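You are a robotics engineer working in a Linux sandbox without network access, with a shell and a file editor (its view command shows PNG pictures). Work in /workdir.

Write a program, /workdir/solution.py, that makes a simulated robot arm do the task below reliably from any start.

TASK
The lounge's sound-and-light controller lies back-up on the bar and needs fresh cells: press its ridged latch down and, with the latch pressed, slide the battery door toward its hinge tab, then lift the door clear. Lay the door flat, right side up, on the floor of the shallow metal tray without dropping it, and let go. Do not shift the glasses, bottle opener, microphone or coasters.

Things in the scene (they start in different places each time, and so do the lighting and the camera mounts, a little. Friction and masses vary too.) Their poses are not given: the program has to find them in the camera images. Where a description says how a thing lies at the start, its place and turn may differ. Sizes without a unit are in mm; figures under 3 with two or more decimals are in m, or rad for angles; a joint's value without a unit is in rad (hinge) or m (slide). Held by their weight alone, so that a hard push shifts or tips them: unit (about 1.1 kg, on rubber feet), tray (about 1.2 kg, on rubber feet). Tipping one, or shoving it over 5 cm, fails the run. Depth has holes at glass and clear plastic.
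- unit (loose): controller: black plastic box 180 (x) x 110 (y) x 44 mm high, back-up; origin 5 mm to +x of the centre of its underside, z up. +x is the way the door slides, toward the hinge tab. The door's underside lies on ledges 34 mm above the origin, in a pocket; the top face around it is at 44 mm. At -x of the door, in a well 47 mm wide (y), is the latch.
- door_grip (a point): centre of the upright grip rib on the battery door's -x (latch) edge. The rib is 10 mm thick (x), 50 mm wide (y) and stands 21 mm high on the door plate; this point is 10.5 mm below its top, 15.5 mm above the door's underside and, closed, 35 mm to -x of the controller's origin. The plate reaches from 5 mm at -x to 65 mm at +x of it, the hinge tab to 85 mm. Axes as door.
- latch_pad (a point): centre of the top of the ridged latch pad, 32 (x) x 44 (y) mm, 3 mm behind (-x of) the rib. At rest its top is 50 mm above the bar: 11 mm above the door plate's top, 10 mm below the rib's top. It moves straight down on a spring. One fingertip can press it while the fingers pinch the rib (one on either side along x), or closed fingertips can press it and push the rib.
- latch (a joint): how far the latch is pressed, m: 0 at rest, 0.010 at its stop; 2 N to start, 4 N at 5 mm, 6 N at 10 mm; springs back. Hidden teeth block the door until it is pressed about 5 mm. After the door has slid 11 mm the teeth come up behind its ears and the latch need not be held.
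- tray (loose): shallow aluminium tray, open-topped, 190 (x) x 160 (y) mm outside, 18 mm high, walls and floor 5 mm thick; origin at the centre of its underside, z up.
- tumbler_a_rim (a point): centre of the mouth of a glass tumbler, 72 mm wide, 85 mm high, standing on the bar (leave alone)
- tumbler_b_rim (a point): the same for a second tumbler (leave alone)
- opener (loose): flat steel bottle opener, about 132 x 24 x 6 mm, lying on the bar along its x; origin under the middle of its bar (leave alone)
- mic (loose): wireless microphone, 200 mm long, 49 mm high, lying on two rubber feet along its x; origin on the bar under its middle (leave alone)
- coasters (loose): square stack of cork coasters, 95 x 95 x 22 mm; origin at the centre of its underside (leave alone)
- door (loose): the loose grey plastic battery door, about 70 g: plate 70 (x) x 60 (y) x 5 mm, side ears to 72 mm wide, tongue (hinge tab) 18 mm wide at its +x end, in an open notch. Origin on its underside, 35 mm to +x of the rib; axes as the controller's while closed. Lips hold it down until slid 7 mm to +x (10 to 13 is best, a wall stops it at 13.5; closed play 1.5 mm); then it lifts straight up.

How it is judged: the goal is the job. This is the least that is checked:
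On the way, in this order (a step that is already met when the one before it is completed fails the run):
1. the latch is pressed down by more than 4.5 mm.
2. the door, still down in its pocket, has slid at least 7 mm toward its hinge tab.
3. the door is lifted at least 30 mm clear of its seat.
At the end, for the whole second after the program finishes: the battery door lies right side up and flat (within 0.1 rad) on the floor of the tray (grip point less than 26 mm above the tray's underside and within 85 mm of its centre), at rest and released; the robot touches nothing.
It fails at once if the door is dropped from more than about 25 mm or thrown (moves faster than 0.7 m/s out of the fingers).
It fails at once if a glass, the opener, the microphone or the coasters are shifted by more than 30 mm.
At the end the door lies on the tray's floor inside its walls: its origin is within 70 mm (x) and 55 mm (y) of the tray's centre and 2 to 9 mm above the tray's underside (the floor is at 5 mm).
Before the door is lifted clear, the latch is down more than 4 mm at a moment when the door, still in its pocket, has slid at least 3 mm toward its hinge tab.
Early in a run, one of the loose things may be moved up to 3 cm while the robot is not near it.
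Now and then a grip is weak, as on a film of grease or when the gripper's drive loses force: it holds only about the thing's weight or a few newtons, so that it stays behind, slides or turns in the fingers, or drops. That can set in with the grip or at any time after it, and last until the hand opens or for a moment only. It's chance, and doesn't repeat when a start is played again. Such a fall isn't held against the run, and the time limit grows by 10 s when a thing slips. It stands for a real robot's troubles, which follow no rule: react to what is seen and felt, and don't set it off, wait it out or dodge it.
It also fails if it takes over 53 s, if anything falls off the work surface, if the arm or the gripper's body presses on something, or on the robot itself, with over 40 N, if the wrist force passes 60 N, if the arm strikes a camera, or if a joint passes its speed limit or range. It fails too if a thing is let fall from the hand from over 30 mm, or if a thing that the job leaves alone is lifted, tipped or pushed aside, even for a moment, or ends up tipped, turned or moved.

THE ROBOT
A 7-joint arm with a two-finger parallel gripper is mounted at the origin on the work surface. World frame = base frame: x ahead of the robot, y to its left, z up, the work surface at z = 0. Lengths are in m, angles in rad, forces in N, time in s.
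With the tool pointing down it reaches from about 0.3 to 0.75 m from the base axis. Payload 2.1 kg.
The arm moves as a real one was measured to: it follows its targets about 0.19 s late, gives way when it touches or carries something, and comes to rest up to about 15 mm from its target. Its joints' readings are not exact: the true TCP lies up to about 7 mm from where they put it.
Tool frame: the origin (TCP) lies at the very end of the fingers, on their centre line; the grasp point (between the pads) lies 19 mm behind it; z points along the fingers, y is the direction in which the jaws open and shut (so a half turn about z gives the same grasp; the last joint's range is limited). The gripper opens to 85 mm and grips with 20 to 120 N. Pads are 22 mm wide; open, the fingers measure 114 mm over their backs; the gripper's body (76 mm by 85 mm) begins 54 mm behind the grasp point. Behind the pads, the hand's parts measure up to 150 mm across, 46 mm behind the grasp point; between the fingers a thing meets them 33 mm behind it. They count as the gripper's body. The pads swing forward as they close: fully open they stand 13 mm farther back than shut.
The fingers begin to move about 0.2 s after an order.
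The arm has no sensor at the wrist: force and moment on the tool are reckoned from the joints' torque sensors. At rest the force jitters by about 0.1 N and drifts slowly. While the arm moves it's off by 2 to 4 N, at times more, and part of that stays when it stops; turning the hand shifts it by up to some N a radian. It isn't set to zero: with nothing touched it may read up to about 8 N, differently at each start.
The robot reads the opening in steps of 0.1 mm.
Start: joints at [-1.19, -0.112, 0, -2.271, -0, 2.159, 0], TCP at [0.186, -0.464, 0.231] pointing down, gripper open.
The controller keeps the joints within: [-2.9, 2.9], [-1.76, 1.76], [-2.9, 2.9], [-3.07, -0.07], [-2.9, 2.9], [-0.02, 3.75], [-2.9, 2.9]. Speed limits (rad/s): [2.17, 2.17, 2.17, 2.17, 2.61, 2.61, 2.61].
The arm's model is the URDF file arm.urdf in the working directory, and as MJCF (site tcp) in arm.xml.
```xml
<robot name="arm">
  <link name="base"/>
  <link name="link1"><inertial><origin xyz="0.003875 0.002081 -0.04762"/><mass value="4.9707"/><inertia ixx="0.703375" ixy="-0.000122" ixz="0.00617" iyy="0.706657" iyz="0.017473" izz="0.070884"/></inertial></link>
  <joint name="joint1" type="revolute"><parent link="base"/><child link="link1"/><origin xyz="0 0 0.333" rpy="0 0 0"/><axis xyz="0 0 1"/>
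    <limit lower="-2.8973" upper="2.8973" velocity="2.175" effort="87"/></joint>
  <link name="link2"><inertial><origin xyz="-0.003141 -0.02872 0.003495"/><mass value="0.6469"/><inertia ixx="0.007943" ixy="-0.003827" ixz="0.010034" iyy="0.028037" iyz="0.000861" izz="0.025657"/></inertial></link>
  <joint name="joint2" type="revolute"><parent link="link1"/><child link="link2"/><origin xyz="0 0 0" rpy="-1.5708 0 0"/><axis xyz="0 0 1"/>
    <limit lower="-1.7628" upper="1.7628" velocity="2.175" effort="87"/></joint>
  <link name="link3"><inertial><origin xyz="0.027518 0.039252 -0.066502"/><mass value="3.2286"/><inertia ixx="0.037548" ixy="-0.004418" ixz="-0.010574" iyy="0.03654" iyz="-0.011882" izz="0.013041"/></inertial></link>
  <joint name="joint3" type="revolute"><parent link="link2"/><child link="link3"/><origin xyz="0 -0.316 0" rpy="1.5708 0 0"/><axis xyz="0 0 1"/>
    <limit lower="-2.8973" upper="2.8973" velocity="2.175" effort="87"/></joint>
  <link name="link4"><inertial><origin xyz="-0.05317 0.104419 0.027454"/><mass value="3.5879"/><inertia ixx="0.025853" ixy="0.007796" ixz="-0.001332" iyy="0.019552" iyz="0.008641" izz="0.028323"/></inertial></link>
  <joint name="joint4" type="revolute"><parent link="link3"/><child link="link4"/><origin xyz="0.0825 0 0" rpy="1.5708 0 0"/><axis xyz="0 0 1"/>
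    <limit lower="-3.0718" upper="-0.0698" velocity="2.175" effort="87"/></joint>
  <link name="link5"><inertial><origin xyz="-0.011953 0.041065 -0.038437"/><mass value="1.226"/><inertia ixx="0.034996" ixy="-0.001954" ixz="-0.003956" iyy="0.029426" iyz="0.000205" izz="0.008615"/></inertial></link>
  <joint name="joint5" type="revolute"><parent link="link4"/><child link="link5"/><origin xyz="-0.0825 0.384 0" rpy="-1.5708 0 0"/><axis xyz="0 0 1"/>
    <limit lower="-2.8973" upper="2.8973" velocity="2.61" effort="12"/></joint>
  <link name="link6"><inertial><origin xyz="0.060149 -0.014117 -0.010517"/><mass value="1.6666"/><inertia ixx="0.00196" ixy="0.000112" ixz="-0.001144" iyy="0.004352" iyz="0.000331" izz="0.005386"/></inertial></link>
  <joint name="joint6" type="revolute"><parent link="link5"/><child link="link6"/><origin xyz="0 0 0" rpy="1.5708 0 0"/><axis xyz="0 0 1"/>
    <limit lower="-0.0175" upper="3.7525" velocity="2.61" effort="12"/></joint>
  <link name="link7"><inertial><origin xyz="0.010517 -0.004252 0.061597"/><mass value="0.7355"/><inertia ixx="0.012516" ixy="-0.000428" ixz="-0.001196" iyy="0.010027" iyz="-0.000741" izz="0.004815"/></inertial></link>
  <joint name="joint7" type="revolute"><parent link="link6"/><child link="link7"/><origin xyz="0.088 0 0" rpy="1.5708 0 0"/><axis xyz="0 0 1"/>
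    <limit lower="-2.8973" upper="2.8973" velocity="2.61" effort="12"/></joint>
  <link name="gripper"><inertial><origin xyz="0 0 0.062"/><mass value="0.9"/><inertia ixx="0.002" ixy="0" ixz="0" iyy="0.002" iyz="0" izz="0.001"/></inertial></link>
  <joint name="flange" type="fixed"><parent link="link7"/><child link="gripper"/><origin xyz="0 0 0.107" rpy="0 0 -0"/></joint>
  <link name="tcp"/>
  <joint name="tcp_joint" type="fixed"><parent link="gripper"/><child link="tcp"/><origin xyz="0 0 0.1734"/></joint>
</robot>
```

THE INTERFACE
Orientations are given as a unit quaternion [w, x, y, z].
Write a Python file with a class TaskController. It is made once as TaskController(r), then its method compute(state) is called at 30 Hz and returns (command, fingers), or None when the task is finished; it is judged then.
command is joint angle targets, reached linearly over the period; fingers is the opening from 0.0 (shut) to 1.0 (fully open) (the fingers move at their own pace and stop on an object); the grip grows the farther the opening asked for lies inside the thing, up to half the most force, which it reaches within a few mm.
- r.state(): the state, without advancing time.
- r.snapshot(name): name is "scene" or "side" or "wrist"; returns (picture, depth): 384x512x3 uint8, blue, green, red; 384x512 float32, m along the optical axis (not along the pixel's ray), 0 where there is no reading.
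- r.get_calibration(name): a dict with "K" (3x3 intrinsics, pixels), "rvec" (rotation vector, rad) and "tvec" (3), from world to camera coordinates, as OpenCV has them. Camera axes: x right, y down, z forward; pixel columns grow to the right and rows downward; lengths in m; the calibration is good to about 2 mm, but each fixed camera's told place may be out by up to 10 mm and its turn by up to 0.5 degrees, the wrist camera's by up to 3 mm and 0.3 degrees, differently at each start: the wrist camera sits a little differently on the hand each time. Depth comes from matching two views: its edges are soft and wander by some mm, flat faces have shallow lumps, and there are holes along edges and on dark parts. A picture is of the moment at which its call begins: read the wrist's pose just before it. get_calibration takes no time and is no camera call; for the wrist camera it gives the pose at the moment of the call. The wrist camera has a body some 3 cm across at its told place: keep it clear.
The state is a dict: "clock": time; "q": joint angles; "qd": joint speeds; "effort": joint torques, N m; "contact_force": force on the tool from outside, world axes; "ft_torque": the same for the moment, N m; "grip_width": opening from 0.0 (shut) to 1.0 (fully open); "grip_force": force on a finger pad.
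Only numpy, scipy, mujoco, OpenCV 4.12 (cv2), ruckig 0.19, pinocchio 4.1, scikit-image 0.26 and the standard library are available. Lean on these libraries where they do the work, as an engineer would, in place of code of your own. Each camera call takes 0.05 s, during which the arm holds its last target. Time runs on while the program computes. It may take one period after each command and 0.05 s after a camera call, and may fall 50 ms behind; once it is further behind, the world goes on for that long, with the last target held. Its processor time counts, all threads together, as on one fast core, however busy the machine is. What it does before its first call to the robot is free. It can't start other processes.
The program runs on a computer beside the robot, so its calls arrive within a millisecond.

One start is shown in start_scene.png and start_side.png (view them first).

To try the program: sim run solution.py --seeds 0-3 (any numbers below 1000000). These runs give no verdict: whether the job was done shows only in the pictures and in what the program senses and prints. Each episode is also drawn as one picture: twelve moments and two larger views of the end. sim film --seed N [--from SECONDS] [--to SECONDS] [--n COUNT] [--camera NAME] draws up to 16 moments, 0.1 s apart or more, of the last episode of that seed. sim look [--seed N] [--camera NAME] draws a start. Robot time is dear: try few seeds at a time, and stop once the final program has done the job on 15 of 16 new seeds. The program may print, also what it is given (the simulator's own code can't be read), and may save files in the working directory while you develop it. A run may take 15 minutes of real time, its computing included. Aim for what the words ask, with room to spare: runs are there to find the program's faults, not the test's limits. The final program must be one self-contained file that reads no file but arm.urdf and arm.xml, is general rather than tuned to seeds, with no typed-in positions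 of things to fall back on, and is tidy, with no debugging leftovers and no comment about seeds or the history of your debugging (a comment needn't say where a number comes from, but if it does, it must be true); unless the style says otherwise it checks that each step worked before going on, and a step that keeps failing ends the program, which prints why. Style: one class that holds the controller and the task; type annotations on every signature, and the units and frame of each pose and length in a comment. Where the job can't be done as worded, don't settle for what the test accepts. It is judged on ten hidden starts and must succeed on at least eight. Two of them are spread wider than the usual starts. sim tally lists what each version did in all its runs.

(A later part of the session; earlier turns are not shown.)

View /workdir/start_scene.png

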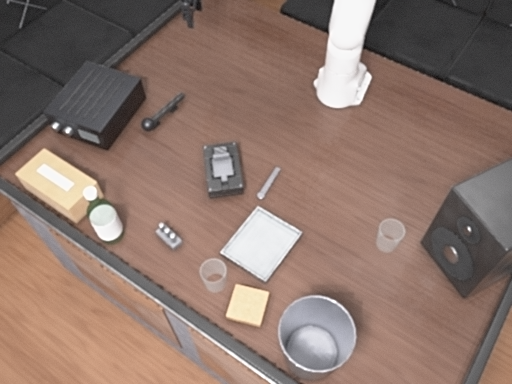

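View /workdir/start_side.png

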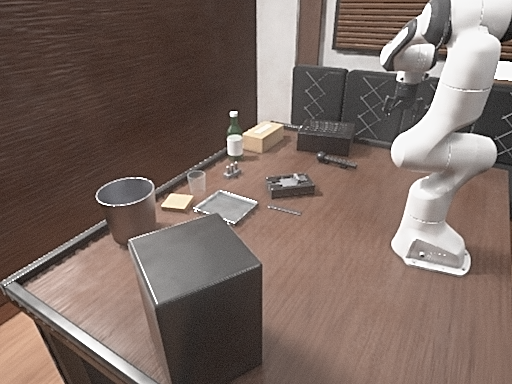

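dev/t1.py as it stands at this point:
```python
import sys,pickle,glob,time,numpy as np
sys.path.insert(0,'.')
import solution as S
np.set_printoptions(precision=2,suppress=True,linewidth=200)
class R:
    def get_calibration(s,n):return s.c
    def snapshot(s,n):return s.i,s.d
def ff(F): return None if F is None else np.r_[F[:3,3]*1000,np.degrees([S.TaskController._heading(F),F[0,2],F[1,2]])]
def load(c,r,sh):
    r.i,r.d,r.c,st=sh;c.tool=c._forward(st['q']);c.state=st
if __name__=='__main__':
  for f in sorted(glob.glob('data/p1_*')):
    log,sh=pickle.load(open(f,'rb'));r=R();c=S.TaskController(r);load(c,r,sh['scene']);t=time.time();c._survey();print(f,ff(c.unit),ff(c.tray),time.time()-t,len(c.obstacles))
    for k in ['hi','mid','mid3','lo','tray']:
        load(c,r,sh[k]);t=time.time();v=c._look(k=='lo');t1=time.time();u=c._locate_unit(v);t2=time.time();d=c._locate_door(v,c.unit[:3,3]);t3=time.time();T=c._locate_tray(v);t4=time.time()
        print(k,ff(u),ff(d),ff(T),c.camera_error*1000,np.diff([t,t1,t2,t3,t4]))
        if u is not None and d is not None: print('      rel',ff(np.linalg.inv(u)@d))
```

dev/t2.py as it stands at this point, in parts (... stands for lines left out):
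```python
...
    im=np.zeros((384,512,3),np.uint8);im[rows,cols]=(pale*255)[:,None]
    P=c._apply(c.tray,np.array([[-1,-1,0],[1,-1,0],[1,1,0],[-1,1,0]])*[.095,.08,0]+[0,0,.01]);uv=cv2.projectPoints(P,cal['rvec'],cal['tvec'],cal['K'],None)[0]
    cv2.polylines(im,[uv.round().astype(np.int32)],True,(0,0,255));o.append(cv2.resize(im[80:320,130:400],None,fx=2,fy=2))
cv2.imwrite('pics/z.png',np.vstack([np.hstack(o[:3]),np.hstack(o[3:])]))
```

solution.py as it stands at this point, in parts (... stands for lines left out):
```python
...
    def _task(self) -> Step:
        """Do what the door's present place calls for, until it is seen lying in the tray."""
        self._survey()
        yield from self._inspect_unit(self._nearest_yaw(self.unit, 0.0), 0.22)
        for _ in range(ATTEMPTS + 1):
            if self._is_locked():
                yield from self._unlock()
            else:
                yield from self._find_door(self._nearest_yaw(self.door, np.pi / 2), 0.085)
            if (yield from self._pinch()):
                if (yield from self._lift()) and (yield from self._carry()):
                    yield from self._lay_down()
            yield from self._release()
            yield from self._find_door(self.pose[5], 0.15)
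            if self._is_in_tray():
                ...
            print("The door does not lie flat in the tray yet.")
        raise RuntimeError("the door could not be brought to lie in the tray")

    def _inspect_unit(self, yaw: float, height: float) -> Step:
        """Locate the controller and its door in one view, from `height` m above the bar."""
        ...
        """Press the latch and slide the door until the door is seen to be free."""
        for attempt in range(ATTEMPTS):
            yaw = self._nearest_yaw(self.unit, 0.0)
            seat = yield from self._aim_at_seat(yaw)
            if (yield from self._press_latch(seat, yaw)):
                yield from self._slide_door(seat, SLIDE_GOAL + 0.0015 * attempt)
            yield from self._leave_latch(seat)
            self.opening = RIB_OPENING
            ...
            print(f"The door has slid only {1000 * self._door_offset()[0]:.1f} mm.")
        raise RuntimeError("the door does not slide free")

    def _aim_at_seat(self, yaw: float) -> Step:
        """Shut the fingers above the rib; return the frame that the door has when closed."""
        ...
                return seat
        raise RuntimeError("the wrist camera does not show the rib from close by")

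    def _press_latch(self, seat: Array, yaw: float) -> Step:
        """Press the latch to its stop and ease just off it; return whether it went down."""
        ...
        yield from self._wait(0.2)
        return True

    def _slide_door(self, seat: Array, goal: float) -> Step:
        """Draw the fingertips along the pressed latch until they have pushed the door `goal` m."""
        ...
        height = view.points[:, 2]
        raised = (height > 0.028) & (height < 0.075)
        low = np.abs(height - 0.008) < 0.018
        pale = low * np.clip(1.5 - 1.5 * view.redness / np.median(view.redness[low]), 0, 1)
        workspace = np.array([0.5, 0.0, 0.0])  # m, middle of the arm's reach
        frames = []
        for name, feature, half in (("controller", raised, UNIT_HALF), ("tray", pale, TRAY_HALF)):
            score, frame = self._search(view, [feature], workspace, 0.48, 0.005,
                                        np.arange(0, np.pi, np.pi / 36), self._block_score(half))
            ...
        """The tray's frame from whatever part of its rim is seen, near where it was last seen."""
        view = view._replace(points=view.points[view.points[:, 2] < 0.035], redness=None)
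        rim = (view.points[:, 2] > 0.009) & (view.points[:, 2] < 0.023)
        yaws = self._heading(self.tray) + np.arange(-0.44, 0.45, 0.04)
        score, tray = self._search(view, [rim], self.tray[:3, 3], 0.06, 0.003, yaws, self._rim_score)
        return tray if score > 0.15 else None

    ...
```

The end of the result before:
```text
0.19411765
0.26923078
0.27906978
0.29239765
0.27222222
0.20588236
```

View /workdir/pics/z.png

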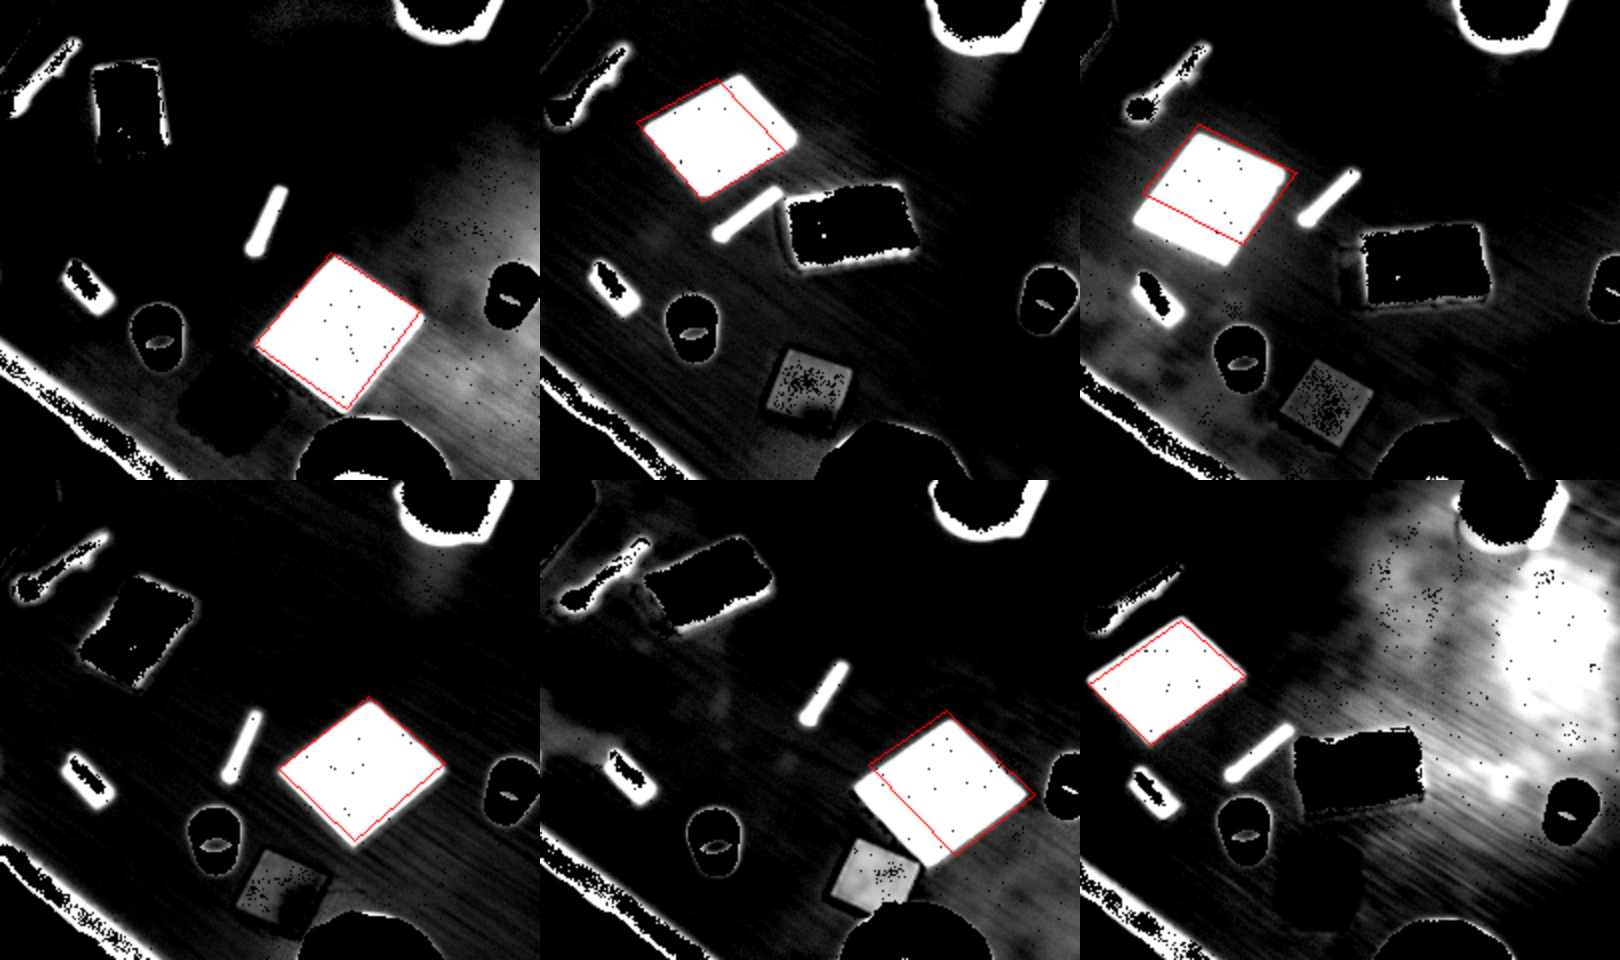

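```bash
cd /workdir; python - <<'E'
s=open('solution.py').read()
s=s.replace("np.clip(1.5 - 1.5 * view.redness / np.median(view.redness[low]), 0, 1)","np.clip(1 - view.redness / np.median(view.redness[low]), 0, 1)")
s=s.replace("""        frames = []
        for name, feature, half in (("controller", raised, UNIT_HALF), ("tray", pale, TRAY_HALF)):""","""        tray_half = (TRAY_HALF[0] + 0.005, TRAY_HALF[1] + 0.005)  # m, as widened by colour blur
        frames = []
        for name, feature, half in (("controller", raised, UNIT_HALF), ("tray", pale, tray_half)):""")
s=s.replace("""        yaws = self._heading(self.tray) + np.arange(-0.44, 0.45, 0.04)
        score, tray = self._search(view, [rim], self.tray[:3, 3], 0.06, 0.003, yaws, self._rim_score)""","""        score, tray = self._search(view, [rim], self.tray[:3, 3], 0.075, 0.003,
                                   np.arange(0, np.pi, np.pi / 72), self._rim_score)""")
open('solution.py','w').write(s)
E
cat > dev/dbg.txt <<'E'

import pickle as _pk
np.set_printoptions(precision=1,suppress=True,linewidth=200)
def _ff(F): return None if F is None else np.r_[F[:3,3]*1000,np.degrees([_B._heading(F),F[0,2],F[1,2]])]
_B=TaskController
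class _R:
    def __init__(s,r,c):s.r=r;s.c=c
    def get_calibration(s,n):s.cal=s.r.get_calibration(n);return s.cal
    def snapshot(s,n):
        o=s.r.snapshot(n);s.c.shots.append((o[0],o[1],s.cal,s.c.state,s.c.tag));return o
class TaskController(_B):
    def __init__(s,r):
        s.log=[];s.shots=[];s.tag='';super().__init__(_R(r,s));s.id=None
    def compute(s,st):
        o=super().compute(st)
        if s.id is None: s.id=f'{int(s.unit[0,3]*1000)}_{int(s.unit[1,3]*1000)}';print('id',s.id,_ff(s.unit),_ff(s.tray))
        s.log.append(dict(st,tool=s.tool,pose=s.pose.copy(),tag=s.tag,F=s._force(),qc=None if o is None else o[0],door=s.door,unit=s.unit,op=s.opening))
        if o is None or 52.5<st['clock']<52.55:_pk.dump((s.log,s.shots),open(f'/workdir/data/r_{s.id}.pkl','wb'))
        return o
    def _search(s,*a):
        o=super()._search(*a);s.sc=getattr(s,'sc',[])+[round(o[0],3)];return o
def _wrap(n):
    f=getattr(_B,n)
    def g(s,*a):
        s.tag=n;s.sc=[];o=yield from f(s,*a)
        x=''
        if n in('_inspect_unit',):x=f'unit {_ff(s.unit)} off {s._door_offset()*1000}'
        if n in('_find_door','_carry'):x=f'door in tray {_ff(np.linalg.inv(s.tray)@s.door)} tray {_ff(s.tray)}'
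        if n in('_aim_at_seat','_press_latch'):x=f'cam {s.camera_error*1000}'
        if n in('_pinch','_lift','_carry'):x+=f' grip {_ff(s.grip)} w {s._width()*1000:.1f} f {s.state["grip_force"]:.0f}'
        if n in('_press_latch','_slide_door','_lay_down'):x+=f' F {s._force()}'
        if n=='_lay_down':x+=f' {_ff(np.linalg.inv(s.tray)@s.door)}'
        print(f"{s.state['clock']:.1f} {n} {o if isinstance(o,bool) else ''} {x} {s.sc or ''}");return o
    setattr(TaskController,n,g)
for _n in '_inspect_unit _find_door _aim_at_seat _press_latch _slide_door _leave_latch _pinch _lift _carry _lay_down _release'.split():_wrap(_n)
E
cat > dev/go.sh <<'E'
cd /workdir; cat solution.py dev/dbg.txt $2 > dev/debug.py; sim run dev/debug.py --seeds $1
E
OMP_NUM_THREADS=1 python dev/t1.py | grep -E "^(data|tray)"; bash dev/go.sh 0
```

```text
data/p1_485_100.pkl [484.32  98.01   0.   140.     0.     0.  ] [ 458.24 -175.14    0.    165.      0.      0.  ] 0.09635496139526367 10754
tray None None [ 491.67 -177.84    2.87  165.     -0.      1.04] [ 0.47 -0.3   0.  ] [0.01 0.   0.04 0.02]
data/p1_510_170.pkl [511.59 172.86   0.   130.     0.     0.  ] [ 587.17 -177.59    0.     10.      0.      0.  ] 0.09720945358276367 11102
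tray None None [ 608.12 -198.95    3.88    7.5    -0.4     1.35] [ 0.49 -0.73  0.  ] [0.01 0.   0.04 0.02]
data/p1_515_-279.pkl [ 517.69 -279.3     0.     45.      0.      0.  ] [629.63 219.54   0.   175.     0.     0.  ] 0.08878779411315918 10672
tray None None [661.62 197.19   4.06 177.51  -1.05   1.03] [-0.28  2.06  0.  ] [0.01 0.   0.04 0.02]
seed 0: ran (25.62 s, 0.14 s of it while the program computed)
  peaks (forces smoothed over 0.04 s; joint_speed as a share of its limit): {'wrist_N': 12.91, 'joint_speed': 0.53}
  printed:
    id 511_172 [511.6 172.9   0.  130.    0.    0. ] [ 587.2 -177.6    0.    10.     0.     0. ]
    2.8 _inspect_unit  unit [529.7 159.1   2.5 -49.4  -0.8   1.1] off [-0.7  0.5  0. ] [0.782, -0.007]
    4.0 _aim_at_seat  cam [ 0.3 -0.9  0. ] [-0.007]
    8.1 _press_latch True cam [ 0.3 -0.9  0.6] F [-0.2  0.4  4.9] 
    10.2 _slide_door   F [-5.1  5.4  6. ] 
    11.5 _leave_latch   
    13.5 _inspect_unit  unit [534.6 160.3   3.7 -49.1  -1.    0.8] off [13.  -0.6  0.4] [0.687, -0.003]
    16.6 _pinch True  grip [-0.7  0.   8.7 90.   0.  -0.1] w 8.4 f 61 
    17.8 _lift True  grip [-0.7 -0.   7.9 90.   0.1  0.1] w 8.4 f 61 
    19.9 _carry True door in tray [-46.2  14.7  78.8   2.7  -0.5  -0.4] tray [ 607.3 -193.     4.5    7.5   -0.4    0.9] grip [-0.7 -0.   7.8 90.  -0.2  0.2] w 8.4 f 61 [0.497]
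    22.0 _lay_down   F [-2.1  1.6  6.3] [-27.5  -0.8   5.4  -0.1  -0.1   0. ] 
    23.0 _release   
    24.2 _find_door  door in tray [-27.6  -0.6   5.5  -0.6   0.3   0.2] tray [ 607.7 -196.     4.7    7.5   -0.5    1.1] [-0.004, 0.001, 0.594]
    The door lies in the tray after 24.2 s.
seed 0 drawn, picture: /workdir/pics/film_10_0.png
1 run
```

View /workdir/pics/film_10_0.png

```bash
cd /workdir; cat > dev/v3.py <<'E'
import sys,pickle,numpy as np,cv2
np.set_printoptions(precision=1,suppress=True,linewidth=200)
log,sh=pickle.load(open(f'data/r_{sys.argv[1]}.pkl','rb'))
t0,t1,k=float(sys.argv[2]),float(sys.argv[3]),int(sys.argv[4]);U=None
for l in log[::k]:
    if t0<=l['clock']<=t1:
        if U is None:U=np.linalg.inv(l['unit'])
        T=U@l['tool'];print(f"{l['clock']:.2f} {l['tag'][:8]}",T[:3,3]*1000,U[:3,:3]@(l['pose'][:3]-l['tool'][:3,3])*1000,'F',U[:3,:3]@l['F'],f"w {l['grip_width']*85:.1f} {l['grip_force']:.0f}",np.degrees(T[:2,2]))
ims=[cv2.putText(s[0].copy(),f"{s[3]['clock']:.1f} {s[4]}",(5,20),0,.6,(0,255,255),2) for s in sh[1:]]
while len(ims)%4:ims.append(ims[0]*0)
cv2.imwrite('pics/z.png',np.vstack([np.hstack(ims[i:i+4]) for i in range(0,len(ims),4)]))
E
python dev/v3.py 511_172 5 22.5 3
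```

View /workdir/pics/z.png

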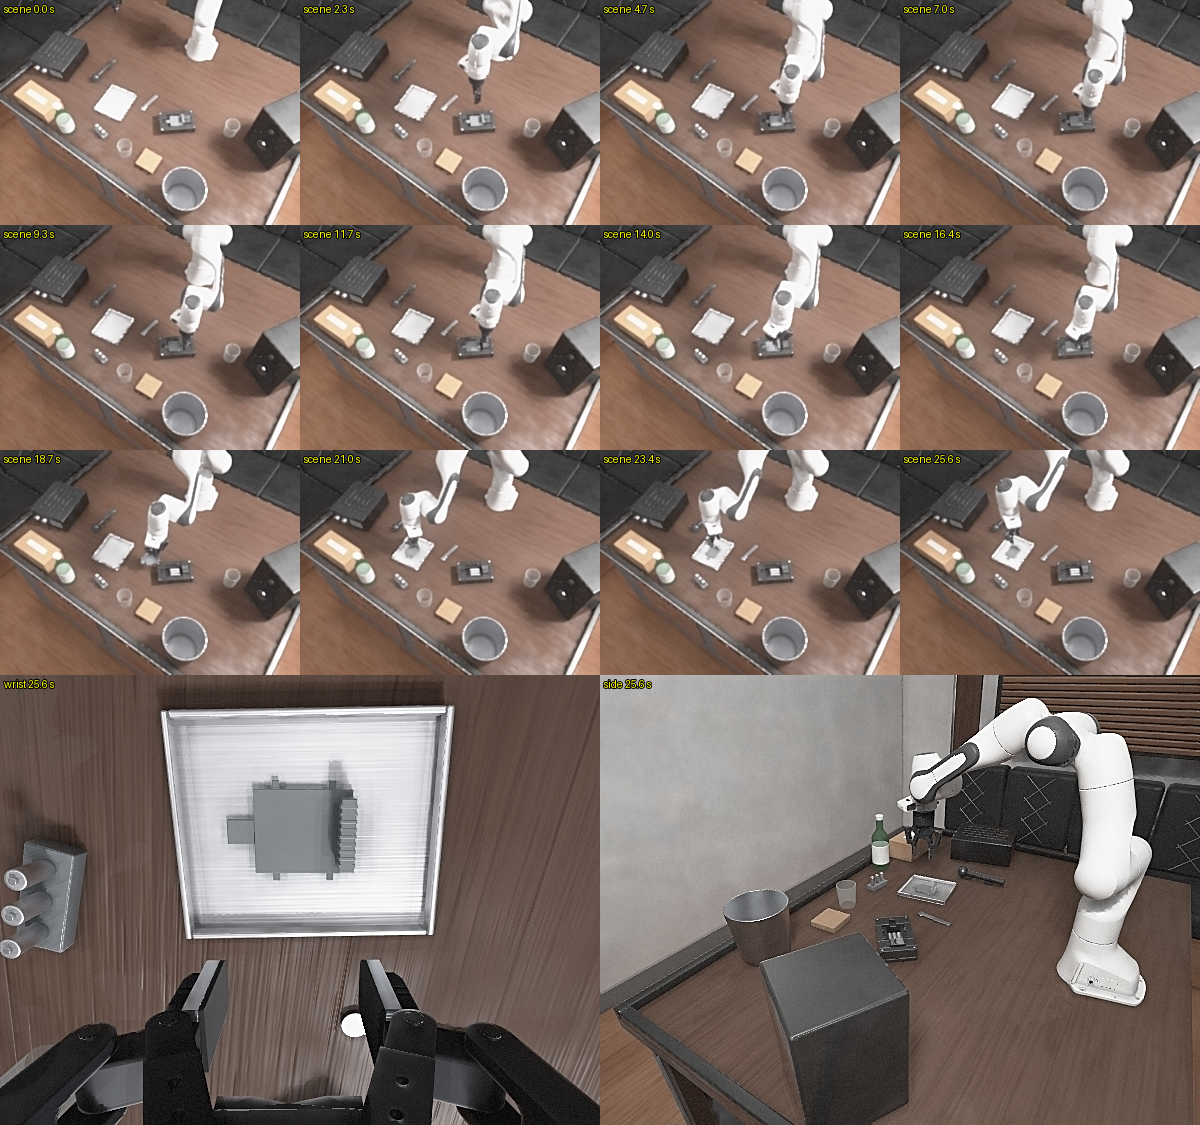

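```text
5.03 _press_l [-59.2   0.6  73.2] [ 1.8 -0.1 -3.7] F [-2.5 -0.7 -2.8] w 0.0 0 [-0.3  0. ]
5.13 _press_l [-57.9   0.7  72.4] [ 0.5 -0.1 -8.8] F [-2.5 -0.9 -2.3] w 0.0 0 [-0.2  0.1]
5.23 _press_l [-56.9   0.7  68. ] [-0.6 -0.1 -9.7] F [-2.2 -1.1 -1.8] w 0.0 0 [-0.1  0.2]
5.33 _press_l [-56.4   0.2  61.9] [-1.   0.4 -5. ] F [-2.6 -0.6 -3.5] w 0.0 0 [-0.2  0.2]
5.43 _press_l [-56.9  -0.5  57.4] [-0.6  1.1 -0.5] F [-2.  -0.9 -3.1] w 0.0 0 [-0.2  0. ]
5.53 _press_l [-57.8  -0.6  55.7] [0.3 1.2 1.3] F [-1.9 -0.8 -3. ] w 0.0 0 [-0.2 -0. ]
5.63 _press_l [-58.5  -0.3  55.5] [1.  0.9 1.5] F [-2.3 -0.7 -2.5] w 0.0 0 [-0.3 -0. ]
5.73 _press_l [-58.4  -0.2  55.5] [1.  0.8 1.5] F [-1.9 -0.8 -2.5] w 0.0 0 [-0.3  0. ]
5.83 _press_l [-58.   -0.3  55.5] [0.6 0.9 1.5] F [-2.3 -0.6 -2.9] w 0.0 0 [-0.3  0. ]
5.93 _press_l [-57.6  -0.1  55.7] [0.2 0.7 1.2] F [-2.  -0.6 -3. ] w 0.0 0 [-0.3  0. ]
6.03 _press_l [-57.4   0.6  56.2] [-0.1  0.   0.5] F [-0.  -0.1 -0. ] w 0.0 0 [-0.2  0.1]
6.13 _press_l [-57.2   1.1  56.5] [-0.2 -0.5 -1.2] F [-0.2  0.  -0.3] w 0.0 0 [-0.2  0.2]
6.23 _press_l [-57.2   1.   56.4] [-0.2 -0.4 -2.6] F [-0.2 -0.  -0.4] w 0.0 0 [-0.2  0.1]
6.33 _press_l [-57.3   0.8  55.9] [-0.1 -0.2 -3.6] F [-0.3  0.3 -0.3] w 0.0 0 [-0.2  0.1]
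6.43 _press_l [-57.4   0.8  54.6] [-0.1 -0.2 -3.9] F [-0.1  0.2 -0. ] w 0.0 0 [-0.2  0.1]
6.53 _press_l [-57.5   0.9  52.6] [-0.  -0.3 -3.3] F [-0.   0.   0.1] w 0.0 0 [-0.2  0.1]
6.63 _press_l [-57.5   0.9  50.7] [ 0.  -0.3 -2.9] F [-1.1 -0.2  2.3] w -0.0 1 [-0.2  0.1]
6.73 _press_l [-57.5   1.   50.1] [ 0.  -0.4 -3.8] F [-1.2 -0.2  2.7] w -0.0 1 [-0.2  0.1]
6.83 _press_l [-57.6   1.   49.8] [ 0.  -0.4 -5. ] F [-1.7 -0.5  2.8] w -0.0 1 [-0.2  0.1]
6.93 _press_l [-57.6   1.   48.7] [ 0.1 -0.4 -5.4] F [-1.9 -0.4  3.6] w -0.0 2 [-0.2  0.1]
7.03 _press_l [-57.7   1.   46.9] [ 0.1 -0.4 -5.1] F [-1.8 -1.1  3.7] w 0.0 2 [-0.2  0.1]
7.13 _press_l [-57.7   1.   45. ] [ 0.2 -0.4 -4.7] F [-2.7 -1.   4.9] w 0.0 2 [-0.2  0.1]
7.23 _press_l [-57.8   1.   43.6] [ 0.3 -0.4 -4.8] F [-2.7 -0.6  5.3] w 0.0 3 [-0.2  0.1]
7.33 _press_l [-57.8   1.   42.5] [ 0.3 -0.4 -5.2] F [-2.5 -1.1  5.5] w 0.0 3 [-0.2  0.2]
7.43 _press_l [-57.9   1.1  41.6] [ 0.4 -0.5 -5.8] F [-2.9 -2.7 10.9] w 0.0 6 [-0.2  0.2]
7.53 _press_l [-57.9   1.1  41.6] [ 0.4 -0.5 -7.3] F [-2.6 -2.8 10.6] w 0.0 5 [-0.2  0.2]
7.63 _press_l [-57.9   1.1  41.6] [ 0.4 -0.5 -8.1] F [-2.8 -2.8 10.9] w 0.0 5 [-0.2  0.2]
7.73 _press_l [-57.9   1.1  41.5] [-0.  -0.   0.2] F [-3.2 -3.1 11.9] w 0.0 6 [-0.2  0.2]
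7.83 _press_l [-57.9   1.1  41.8] [ 0.  -0.   0.7] F [-1.1 -1.8  5.8] w 0.0 3 [-0.2  0.2]
7.93 _press_l [-57.9   1.   42.7] [ 0.   0.2 -0.2] F [-0.2  0.   5.2] w 0.0 3 [-0.2  0.1]
8.03 _press_l [-57.9   1.   43.2] [-0.   0.1 -0.7] F [-0.4 -0.3  5.1] w 0.0 3 [-0.2  0.1]
8.13 _slide_d [-57.9   1.   43.3] [ 0.2  0.1 -0.7] F [-0.4 -0.1  5. ] w 0.0 3 [-0.2  0.1]
8.23 _slide_d [-57.9   1.   43.2] [ 1.4  0.1 -0.7] F [-0.4 -0.   5. ] w 0.0 3 [-0.2  0.1]
8.33 _slide_d [-57.9   1.   43.2] [ 2.6  0.2 -0.7] F [-0.8 -0.1  5.2] w 0.0 3 [-0.2  0.1]
8.43 _slide_d [-57.8   0.9  43.2] [ 3.7  0.2 -0.7] F [-1.9  0.   5.3] w 0.0 3 [-0.2  0.1]
8.53 _slide_d [-57.7   0.9  43.1] [ 4.8  0.2 -0.6] F [-3.1  0.4  5.4] w -0.0 3 [-0.2  0.1]
8.63 _slide_d [-57.6   0.9  43. ] [ 5.9  0.2 -0.5] F [-4.3  0.2  5.3] w -0.0 3 [-0.2  0. ]
8.73 _slide_d [-57.4   1.   42.8] [ 6.9  0.2 -0.3] F [-5.3  0.4  5.5] w -0.0 3 [-0.3 -0. ]
8.83 _slide_d [-56.6   1.   42.7] [ 7.3  0.1 -0.2] F [-6.   0.3  5.7] w -0.0 3 [-0.3 -0. ]
8.93 _slide_d [-55.    1.1  42.6] [ 6.9  0.  -0.2] F [-6.2  0.2  5.5] w -0.0 3 [-0.3 -0. ]
9.03 _slide_d [-52.7   1.2  42.6] [ 5.8 -0.  -0.1] F [-5.7 -0.6  5.6] w -0.0 3 [-0.2  0. ]
9.13 _slide_d [-50.5   1.2  42.6] [ 4.8 -0.1 -0.1] F [-5.9 -0.8  5.5] w -0.0 3 [-0.2  0. ]
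9.23 _slide_d [-48.9   1.3  42.5] [ 4.4 -0.2 -0. ] F [-5.9 -0.8  5.9] w -0.0 3 [-0.3  0. ]
9.33 _slide_d [-47.7   1.3  42.5] [ 4.4 -0.2 -0. ] F [-5.9 -0.4  6.2] w -0.0 3 [-0.3  0. ]
9.43 _slide_d [-46.4   1.4  42.5] [ 4.3 -0.2 -0. ] F [-6.  -0.6  5.8] w -0.0 3 [-0.3  0.1]
9.53 _slide_d [-44.9   1.4  42.5] [ 4.  -0.2 -0. ] F [-5.5 -0.2  5.5] w -0.0 3 [-0.3  0.1]
9.63 _slide_d [-43.3   1.4  42.5] [ 3.6 -0.2 -0. ] F [-5.7 -0.5  5.5] w -0.0 3 [-0.3  0.1]
9.73 _slide_d [-42.9   1.3  42.5] [ 4.4 -0.2 -0.1] F [-6.6 -0.8  5.7] w -0.0 4 [-0.3  0. ]
9.83 _slide_d [-42.8   1.3  42.5] [ 5.5 -0.2 -0.1] F [-7.6 -0.9  6.2] w -0.0 4 [-0.3 -0. ]
9.93 _slide_d [-42.7   1.3  42.5] [ 6.6 -0.2 -0.1] F [-8.  -1.   6.2] w -0.0 4 [-0.4 -0. ]
10.03 _slide_d [-41.4   1.3  42.5] [ 6.5 -0.2 -0.1] F [-8.3 -1.1  5.7] w -0.0 4 [-0.3 -0. ]
10.13 _slide_d [-38.7   1.2  42.5] [ 5.  -0.1 -0. ] F [-7.8  0.3  6.1] w -0.0 4 [-0.3  0. ]
10.23 _leave_l [-35.7   1.1  42.4] [-0. -0.  0.] F [-7.3 -0.3  6.2] w -0.0 4 [-0.3  0.1]
10.33 _leave_l [-34.5   1.2  42.3] [-2.4 -0.   0. ] F [-3.5 -0.8  5.5] w -0.0 3 [-0.3  0.1]
10.43 _leave_l [-35.1   1.3  42.3] [-3.4 -0.1  0. ] F [ 2.3 -1.2  5.7] w -0.0 3 [-0.3  0.1]
10.53 _leave_l [-35.1   1.2  42.9] [-4.6 -0.1 -0.5] F [ 2.5 -1.1  5.5] w -0.0 3 [-0.2  0.1]
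10.63 _leave_l [-35.2   1.2  43.6] [-4.6 -0.1 -1.2] F [ 3.6 -0.9  5.6] w -0.0 2 [-0.   0.2]
10.73 _leave_l [-35.2   1.3  43.9] [-4.6 -0.2  0.4] F [ 4.  -1.3  4.7] w -0.0 2 [0.  0.2]
10.83 _leave_l [-35.3   1.5  45.9] [-4.9 -0.4  3.8] F [ 4.1 -1.9  4.3] w -0.0 2 [0.1 0.4]
10.93 _leave_l [-36.1   1.5  50.9] [-4.4 -0.4  4.9] F [ 2.2 -0.4  1.9] w -0.0 1 [0.1 0.4]
11.03 _leave_l [-39.9   1.1  54.9] [-0.9  0.   6.9] F [ 0.3  0.2 -0.3] w 0.0 0 [0.  0.1]
11.13 _leave_l [-44.6   1.3  57.7] [ 3.5 -0.2 10.1] F [-0.5 -0.7 -0.7] w 0.0 0 [-0.1 -0.1]
11.23 _leave_l [-45.9   1.7  61.9] [ 4.5 -0.6 11.7] F [-0.5 -0.7 -1.4] w 0.0 0 [-0.2 -0.1]
11.33 _leave_l [-45.4   1.6  68.3] [ 3.8 -0.5  8.7] F [-0.8 -1.3 -1.4] w 0.0 0 [-0.2 -0. ]
11.43 _leave_l [-44.3   1.3  75. ] [ 2.7 -0.2  2.3] F [-0.8 -0.4 -0.5] w 0.0 0 [-0.2  0. ]
11.53 _inspect [-42.7   1.2  78.5] [ 1.2  0.  -1.1] F [-0.8 -0.3 -0.2] w 0.0 0 [-0.1  0.2]
11.63 _inspect [-41.5   0.9  79.2] [ 0.7  0.8 -1.2] F [-0.7 -0.1 -0.4] w 0.0 0 [-0.1  0.2]
11.73 _inspect [-41.3   0.6  79.1] [2.  2.4 0.3] F [-0.4 -0.2 -0.5] w 8.3 0 [-0.2  0.1]
11.83 _inspect [-41.1   1.4  79.2] [4.3 3.8 2.6] F [-0.7 -0.3 -1. ] w 22.3 0 [-0.2  0.1]
11.93 _inspect [-39.8   3.6  80.1] [6.2 4.4 4.6] F [-0.4  0.4 -0.6] w 23.1 0 [-0.3  0. ]
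12.03 _inspect [-36.6   6.8  82.6] [6.7 4.2 5.3] F [-0.6 -1.8 -1.3] w 23.1 0 [-0.4  0. ]
12.13 _inspect [-32.2  10.3  86.3] [5.8 3.8 4.9] F [-1.3 -2.4 -0. ] w 23.1 0 [-0.5  0.1]
12.23 _inspect [-27.6  13.4  90.2] [4.8 3.7 4.1] F [-1.7 -3.5  0.4] w 23.1 0 [-0.6  0.1]
12.33 _inspect [-23.8  16.3  93.8] [4.5 3.9 3.8] F [-2.8 -4.4  1.2] w 23.1 0 [-0.6  0.1]
12.43 _inspect [-20.7  19.1  96.9] [5.  4.  3.9] F [-1.9 -5.5 -0.1] w 23.1 0 [-0.7  0.1]
12.53 _inspect [-17.7  22.2  99.8] [5.6 4.  4.2] F [-1.4 -5.5  0. ] w 23.1 0 [-0.8  0.1]
12.63 _inspect [-14.3  25.4 102.9] [5.8 3.9 4.4] F [-1.4 -7.4  0.2] w 23.1 0 [-0.9  0.1]
12.73 _inspect [-10.5  28.6 106.1] [5.5 3.7 4.3] F [-0.7 -8.2  0.4] w 23.1 0 [-1.   0.1]
12.83 _inspect [ -6.5  31.6 109.5] [4.7 3.5 3.9] F [ 0.9 -8.3  0.7] w 23.1 0 [-1.1  0.2]
12.93 _inspect [ -2.9  34.5 112.7] [3.5 2.7 2.9] F [  1.7 -10.2   0.7] w 23.1 0 [-1.2  0.2]
13.03 _inspect [ -0.1  36.9 115.3] [2.3 1.5 1.7] F [  2.6 -10.3   0.5] w 23.1 0 [-1.3  0.2]
13.13 _inspect [  1.6  38.5 116.9] [1.1 0.3 0.5] F [  2.4 -10.5   0.9] w 23.1 0 [-1.3  0.2]
13.23 _inspect [  2.4  39.3 117.6] [ 0.4 -0.4 -0.1] F [  2.7 -10.8   0.6] w 23.1 0 [-1.4  0.2]
13.33 _inspect [  2.6  39.4 117.7] [ 0.2 -0.5 -0.1] F [  2.6 -11.6   0.4] w 23.1 0 [-1.4  0.2]
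13.43 _inspect [  2.6  39.3 117.6] [ 0.2 -0.4 -0. ] F [  2.3 -11.6   0.5] w 23.1 0 [-1.4  0.2]
13.53 _pinch [  2.6  39.2 117.5] [ 0.2 -0.3 -0. ] F [  2.3 -11.6   0.4] w 23.1 0 [-1.4  0.2]
13.68 _pinch [  2.7  39.2 117.5] [-0.5 -1.4 -1.4] F [  2.4 -11.6   0.4] w 23.1 0 [-1.4  0.2]
13.78 _pinch [  2.5  38.9 117.2] [-2.8 -6.2 -7.3] F [  2.6 -11.    1.3] w 23.1 0 [-1.4  0.1]
13.88 _pinch [  1.4  36.3 113.3] [ -6.1 -12.5 -14.1] F [ 1.8 -9.8  2.2] w 23.1 0 [-1.4  0.2]
13.98 _pinch [ -1.9  29.6 103.8] [ -7.5 -15.5 -16.2] F [  1.3 -10.9   2. ] w 23.1 0 [-1.2  0.5]
14.08 _pinch [-7.  19.5 91.1] [ -6.1 -12.8 -12.6] F [  1.5 -10.9   0.5] w 23.1 0 [-0.7  0.5]
14.18 _pinch [-12.5   9.4  79.7] [-2.1 -5.7 -4.8] F [  1.9 -11.7   0.2] w 23.1 0 [-0.4  0.4]
14.28 _pinch [-15.9   3.4  73.8] [ 1.2 -0.1  0.8] F [  1.2 -12.   -0.3] w 23.1 0 [-0.2  0.2]
14.38 _pinch [-16.4   2.4  73.4] [1.6 0.9 1.2] F [  1.9 -11.2   0.5] w 23.1 0 [-0.2  0.1]
14.48 _pinch [-15.5   2.9  74.7] [ 0.8  0.4 -0.1] F [  2.3 -11.5   0.6] w 23.1 0 [-0.1  0.3]
14.58 _pinch [-15.    3.1  75.6] [ 0.2  0.2 -1.8] F [ 0.  -0.1 -0.3] w 23.1 0 [-0.   0.4]
14.68 _pinch [-15.    3.   75.5] [ 0.2  0.3 -4.6] F [-0.1 -0.2 -0.3] w 23.1 0 [-0.   0.3]
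14.78 _pinch [-14.9   3.2  73.8] [ 0.1  0.1 -6. ] F [-0.1  0.1 -0.2] w 23.1 0 [0.  0.4]
14.88 _pinch [-14.9   3.5  70.5] [ 0.2 -0.1 -5.6] F [ 0.6  0.2 -0.3] w 23.1 0 [0.  0.4]
14.98 _pinch [-14.9   3.4  66.5] [ 0.2 -0.  -4.6] F [-0.1  0.2 -0.5] w 23.1 0 [0.  0.3]
15.08 _pinch [-14.7   3.2  62.6] [-0.1  0.2 -3.7] F [-0. -0. -0.] w 23.1 0 [0.  0.3]
15.18 _pinch [-14.4   3.1  59.4] [-0.4  0.4 -3.5] F [-0.1 -0.5  0.1] w 23.1 0 [0.  0.3]
15.28 _pinch [-14.2   3.1  56.8] [-0.5  0.3 -3.9] F [ 0.4 -0.3  0.3] w 23.1 0 [0.  0.3]
15.38 _pinch [-14.5   3.4  54.4] [-0.2  0.1 -4.5] F [ 0.4 -0.8 -0.1] w 23.1 0 [0.  0.3]
15.48 _pinch [-14.9   3.6  51.7] [ 0.1 -0.1 -4.8] F [-0.2 -0.8  0. ] w 23.1 0 [0.  0.4]
15.58 _pinch [-15.    3.6  48.5] [ 0.2 -0.1 -3.8] F [ 0.8 -0.4 -0.4] w 23.1 0 [0.  0.4]
15.68 _pinch [-14.9   3.4  45.4] [ 0.2  0.1 -0.9] F [ 0.8  0.9 -1. ] w 23.1 0 [0.  0.3]
15.78 _pinch [-14.9   3.1  44.1] [0.2 0.5 0.5] F [ 0.7  1.1 -0.7] w 23.1 0 [-0.   0.3]
15.88 _pinch [-14.8   3.   43.9] [0.1 0.5 0.7] F [ 0.5  0.9 -0.6] w 23.1 0 [0.  0.3]
15.98 _pinch [-14.8   3.2  43.9] [0.1 0.4 0.6] F [ 0.3  1.2 -0.7] w 23.1 0 [0.  0.3]
16.08 _pinch [-14.8   3.2  43.9] [0.1 0.3 0.6] F [ 0.4  1.  -0.7] w 23.1 0 [0.  0.3]
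16.18 _pinch [-16.5   3.8  44. ] [ 1.8 -0.3  0.6] F [-6.6 -2.   5.7] w 9.8 5 [-0.   0.3]
16.28 _pinch [-17.5   4.6  44.3] [ 2.8 -1.1  0.3] F [-0.   1.  -0.4] w 8.4 61 [-0.   0.4]
16.38 _pinch [-16.7   4.2  44.2] [ 2.  -0.7  0.3] F [-3.4  0.2  1.2] w 8.4 61 [-0.   0.4]
16.48 _pinch [-16.7   4.2  44.2] [ 2.  -0.7  0.3] F [-2.9  0.4  0.8] w 8.4 61 [-0.   0.4]
16.58 _lift [-16.7   4.2  44.2] [ 0.  -0.   0.2] F [-2.8  0.4  0.8] w 8.4 61 [-0.   0.4]
16.68 _lift [-16.9   4.3  44.3] [ 0.2 -0.1  2.7] F [ 0.   0.5 -0.4] w 8.4 61 [-0.   0.4]
16.78 _lift [-16.9   4.1  45. ] [0.2 0.1 4.9] F [ 0.1  0.6 -2. ] w 8.4 61 [0.  0.3]
16.88 _lift [-16.8   3.9  47.1] [0.1 0.3 5.8] F [ 0.7  0.8 -1.4] w 8.4 61 [0.1 0.2]
16.98 _lift [-16.7   3.9  50.1] [-0.   0.3  5.6] F [ 0.6  0.5 -1.9] w 8.4 61 [0.1 0.2]
17.08 _lift [-16.5   3.8  53.7] [-0.2  0.3  2.5] F [ 0.1  0.8 -0.4] w 8.4 61 [0.1 0.2]
17.18 _lift [-16.2   4.4  56.4] [-0.5 -0.2  0.7] F [ 0.4  0.6 -0.9] w 8.4 61 [0.2 0.4]
17.28 _lift [-16.1   4.6  57.5] [-0.7 -0.5  5. ] F [ 0.7  0.6 -1.6] w 8.4 61 [0.2 0.4]
17.38 _lift [-16.2   4.   60.3] [-0.5  0.  11.6] F [ 1.2  0.3 -2.3] w 8.4 61 [0.2 0.3]
17.48 _lift [-16.4   3.2  67. ] [-0.3  0.8 13.3] F [ 1.3 -1.2 -2.4] w 8.4 61 [0.1 0.2]
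17.58 _lift [-16.6   2.9  75.5] [-0.1  1.1  8.1] F [ 0.5 -1.  -3.1] w 8.4 61 [0.  0.2]
17.68 _lift [-16.6   3.6  82.2] [-0.1  0.4  1.6] F [-0.2 -1.1 -2.6] w 8.4 61 [0.  0.3]
17.78 _lift [-16.4   4.3  85.3] [-0.3 -0.3 -1.5] F [-1.  -0.4 -2.2] w 8.4 61 [0.1 0.5]
17.93 _carry [-16.3   4.   85.9] [ 0.2 -0.4 -2.1] F [-1.  -0.2 -2.4] w 8.4 61 [0.  0.4]
18.03 _carry [-15.9   3.8  85.9] [ 3.9 -3.  -2.1] F [-1.1  0.1 -2.1] w 8.4 61 [0.  0.4]
18.13 _carry [-13.7   2.4  85.5] [11.8 -8.6 -1.8] F [-1.5  1.4 -1.9] w 8.4 61 [0.  0.4]
18.23 _carry [-7.1 -2.8 83.8] [ 21.4 -14.4  -0.3] F [-1.3 -0.2 -2. ] w 8.4 61 [-0.1  0.2]
18.33 _carry [  6.  -12.   82.2] [ 29.5 -19.8   1.1] F [ 0.7  0.4 -2.2] w 8.4 61 [-0.1  0.2]
18.43 _carry [ 25.8 -25.1  81.6] [ 32.6 -22.4   1.5] F [ 0.8 -0.1 -0.1] w 8.4 61 [-0.1  0.3]
18.53 _carry [ 49.6 -40.8  82.1] [ 31.8 -22.4   0.8] F [1.7 0.4 0.2] w 8.4 61 [-0.1  0.3]
18.63 _carry [ 74.  -57.4  82.9] [ 30.4 -21.6  -0.3] F [ 1.3 -0.1 -2.3] w 8.4 61 [-0.2  0.3]
18.73 _carry [ 97.3 -73.7  83.3] [ 30.1 -21.   -0.9] F [ 2.1 -0.9 -2.2] w 8.4 61 [-0.2  0.4]
18.83 _carry [118.9 -90.1  82.9] [ 31.5 -20.4  -0.7] F [ 2.9 -0.4 -1.6] w 8.4 61 [-0.2  0.4]
18.93 _carry [ 140.5 -105.5   82.5] [ 32.9 -20.8  -0.5] F [ 4.9 -0.  -1.7] w 8.4 61 [-0.1  0.5]
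19.03 _carry [ 163.2 -120.4   82.3] [ 33.1 -21.7  -0.6] F [ 5.1  0.  -1.3] w 8.4 61 [-0.1  0.6]
19.13 _carry [ 186.6 -136.    82.2] [ 32.7 -21.8  -0.6] F [ 5.1  0.4 -1.8] w 8.4 61 [-0.1  0.6]
19.23 _carry [ 210.4 -152.2   82. ] [ 31.2 -20.9  -0.6] F [ 5.   0.2 -1.3] w 8.4 61 [-0.2  0.5]
19.33 _carry [ 233.6 -168.1   81.6] [ 26.3 -17.5  -0.5] F [ 6.6 -1.9 -2. ] w 8.4 61 [-0.2  0.5]
19.43 _carry [ 253.9 -182.3   81.3] [ 18.4 -11.8  -0.2] F [ 7.9 -0.2 -2. ] w 8.4 61 [-0.2  0.5]
19.53 _carry [ 268.8 -192.9   81. ] [ 9.7 -5.4 -0. ] F [ 8.8  1.  -0.9] w 8.4 61 [-0.2  0.6]
19.63 _carry [ 277.5 -199.2   80.9] [ 2.5 -0.2  0.1] F [ 8.2  1.3 -0.6] w 8.4 61 [-0.2  0.6]
19.73 _carry [ 280.5 -201.1   80.9] [-0.5  1.8  0. ] F [ 7.9  1.1 -0.1] w 8.4 61 [-0.2  0.6]
19.83 _carry [ 280.4 -200.6   81. ] [-0.4  1.2 -0. ] F [ 7.5  1.4 -0.4] w 8.4 61 [-0.2  0.6]
19.98 _lay_dow [ 279.8 -200.    81. ] [ 0.5  0.7 -0.7] F [ 7.4  1.3 -0.3] w 8.4 61 [-0.2  0.6]
20.08 _lay_dow [ 279.9 -199.9   80.7] [ 2.9  1.3 -5.7] F [6.9 1.4 0. ] w 8.4 61 [-0.2  0.6]
20.18 _lay_dow [ 280.8 -199.3   78. ] [  7.    2.  -13.9] F [7.  0.8 0.7] w 8.4 61 [-0.3  0.5]
20.28 _lay_dow [ 284.3 -197.1   70.3] [  9.3   1.4 -18.7] F [ 7.6 -0.2 -0.6] w 8.4 61 [-0.4  0.5]
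20.38 _lay_dow [ 289.7 -194.6   58.7] [  9.2   0.3 -18.7] F [ 8.7 -0.3 -1.1] w 8.4 61 [-0.4  0.5]
20.48 _lay_dow [ 295.5 -193.5   45.6] [  6.5   0.  -12.1] F [ 9.3  1.5 -2.1] w 8.4 61 [-0.3  0.3]
20.58 _lay_dow [ 299.8 -193.6   34.7] [ 2.9  0.3 -2.7] F [ 8.6  1.4 -2.5] w 8.4 61 [-0.3  0.1]
20.68 _lay_dow [ 301.5 -194.    29.8] [1.1 0.7 2. ] F [-0.2 -0.1  0.1] w 8.4 61 [-0.4 -0.1]
20.78 _lay_dow [ 302.3 -193.8   29.4] [ 0.3  0.5 -0.9] F [-1.   0.1  1.1] w 8.4 61 [-0.3 -0. ]
20.88 _lay_dow [ 303.2 -193.3   29.5] [-0.8  0.1 -6.9] F [-0.9 -0.4  1.9] w 8.4 61 [-0.2 -0. ]
20.98 _lay_dow [ 303.6 -193.1   26.7] [ -1.3  -0.2 -10. ] F [-1.1 -0.6  1.9] w 8.4 61 [-0.1  0. ]
21.08 _lay_dow [ 303.3 -193.2   21.6] [-1.1 -0.  -8.2] F [-0.7 -0.9  2. ] w 8.4 61 [-0.1  0. ]
21.18 _lay_dow [ 302.6 -193.5   15.5] [-0.4  0.3 -2.5] F [-1.4 -1.1  1.6] w 8.4 61 [-0.1 -0. ]
21.28 _lay_dow [ 301.9 -193.9   11.9] [0.3 0.7 0.4] F [-1.8 -0.6  2.2] w 8.4 61 [-0.2 -0.1]
21.38 _lay_dow [ 301.8 -194.    10.4] [0.4 0.8 0.5] F [-1.9 -0.9  2.8] w 8.4 61 [-0.2 -0.1]
21.48 _lay_dow [ 302.1 -193.8    9.9] [ 0.   0.6 -0.6] F [-2.1 -0.5  2.3] w 8.4 61 [-0.2 -0.1]
21.58 _lay_dow [ 302.5 -193.6   10.2] [-0.4  0.4 -2.3] F [-1.9 -0.4  2.2] w 8.4 61 [-0.1 -0.1]
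21.68 _lay_dow [ 302.6 -193.5    9.9] [-0.6  0.3 -3.5] F [-1.9 -0.3  2.1] w 8.4 61 [-0.1 -0. ]
21.78 _lay_dow [ 302.5 -193.5    8.3] [-0.5  0.3 -3.5] F [-2.   0.2  2.2] w 8.4 61 [-0.1 -0. ]
21.88 _lay_dow [ 302.9 -193.3    7.5] [-0.9  0.1 -4.1] F [-2.4 -0.6  6.6] w 8.4 62 [-0. -0.]
21.98 _lay_dow [ 302.9 -193.3    7.4] [-1.   0.1 -4.4] F [-2.4 -0.6  6.4] w 8.4 62 [-0. -0.]
22.08 _release [ 302.9 -193.3    7.4] [0. 0. 0.] F [-2.5 -0.6  6.6] w 8.4 62 [-0. -0.]
22.18 _release [ 303.  -193.2    7.5] [-0.  -0.  -0.1] F [-2.1 -0.2  4.5] w 8.4 62 [-0. -0.]
22.28 _release [ 302.6 -193.5    7.4] [0.3 0.2 0.1] F [-2.1 -0.3  3.2] w 16.7 0 [-0.1 -0.1]
22.38 _release [ 302.2 -193.7    7.3] [0.7 0.5 0.4] F [-2.  -0.   3.1] w 26.9 0 [-0.2 -0.1]
22.48 _release [ 302.5 -193.6    7.6] [0.5 0.3 3.7] F [-2.  -0.2  3.1] w 27.0 0 [-0.2 -0.1]
```

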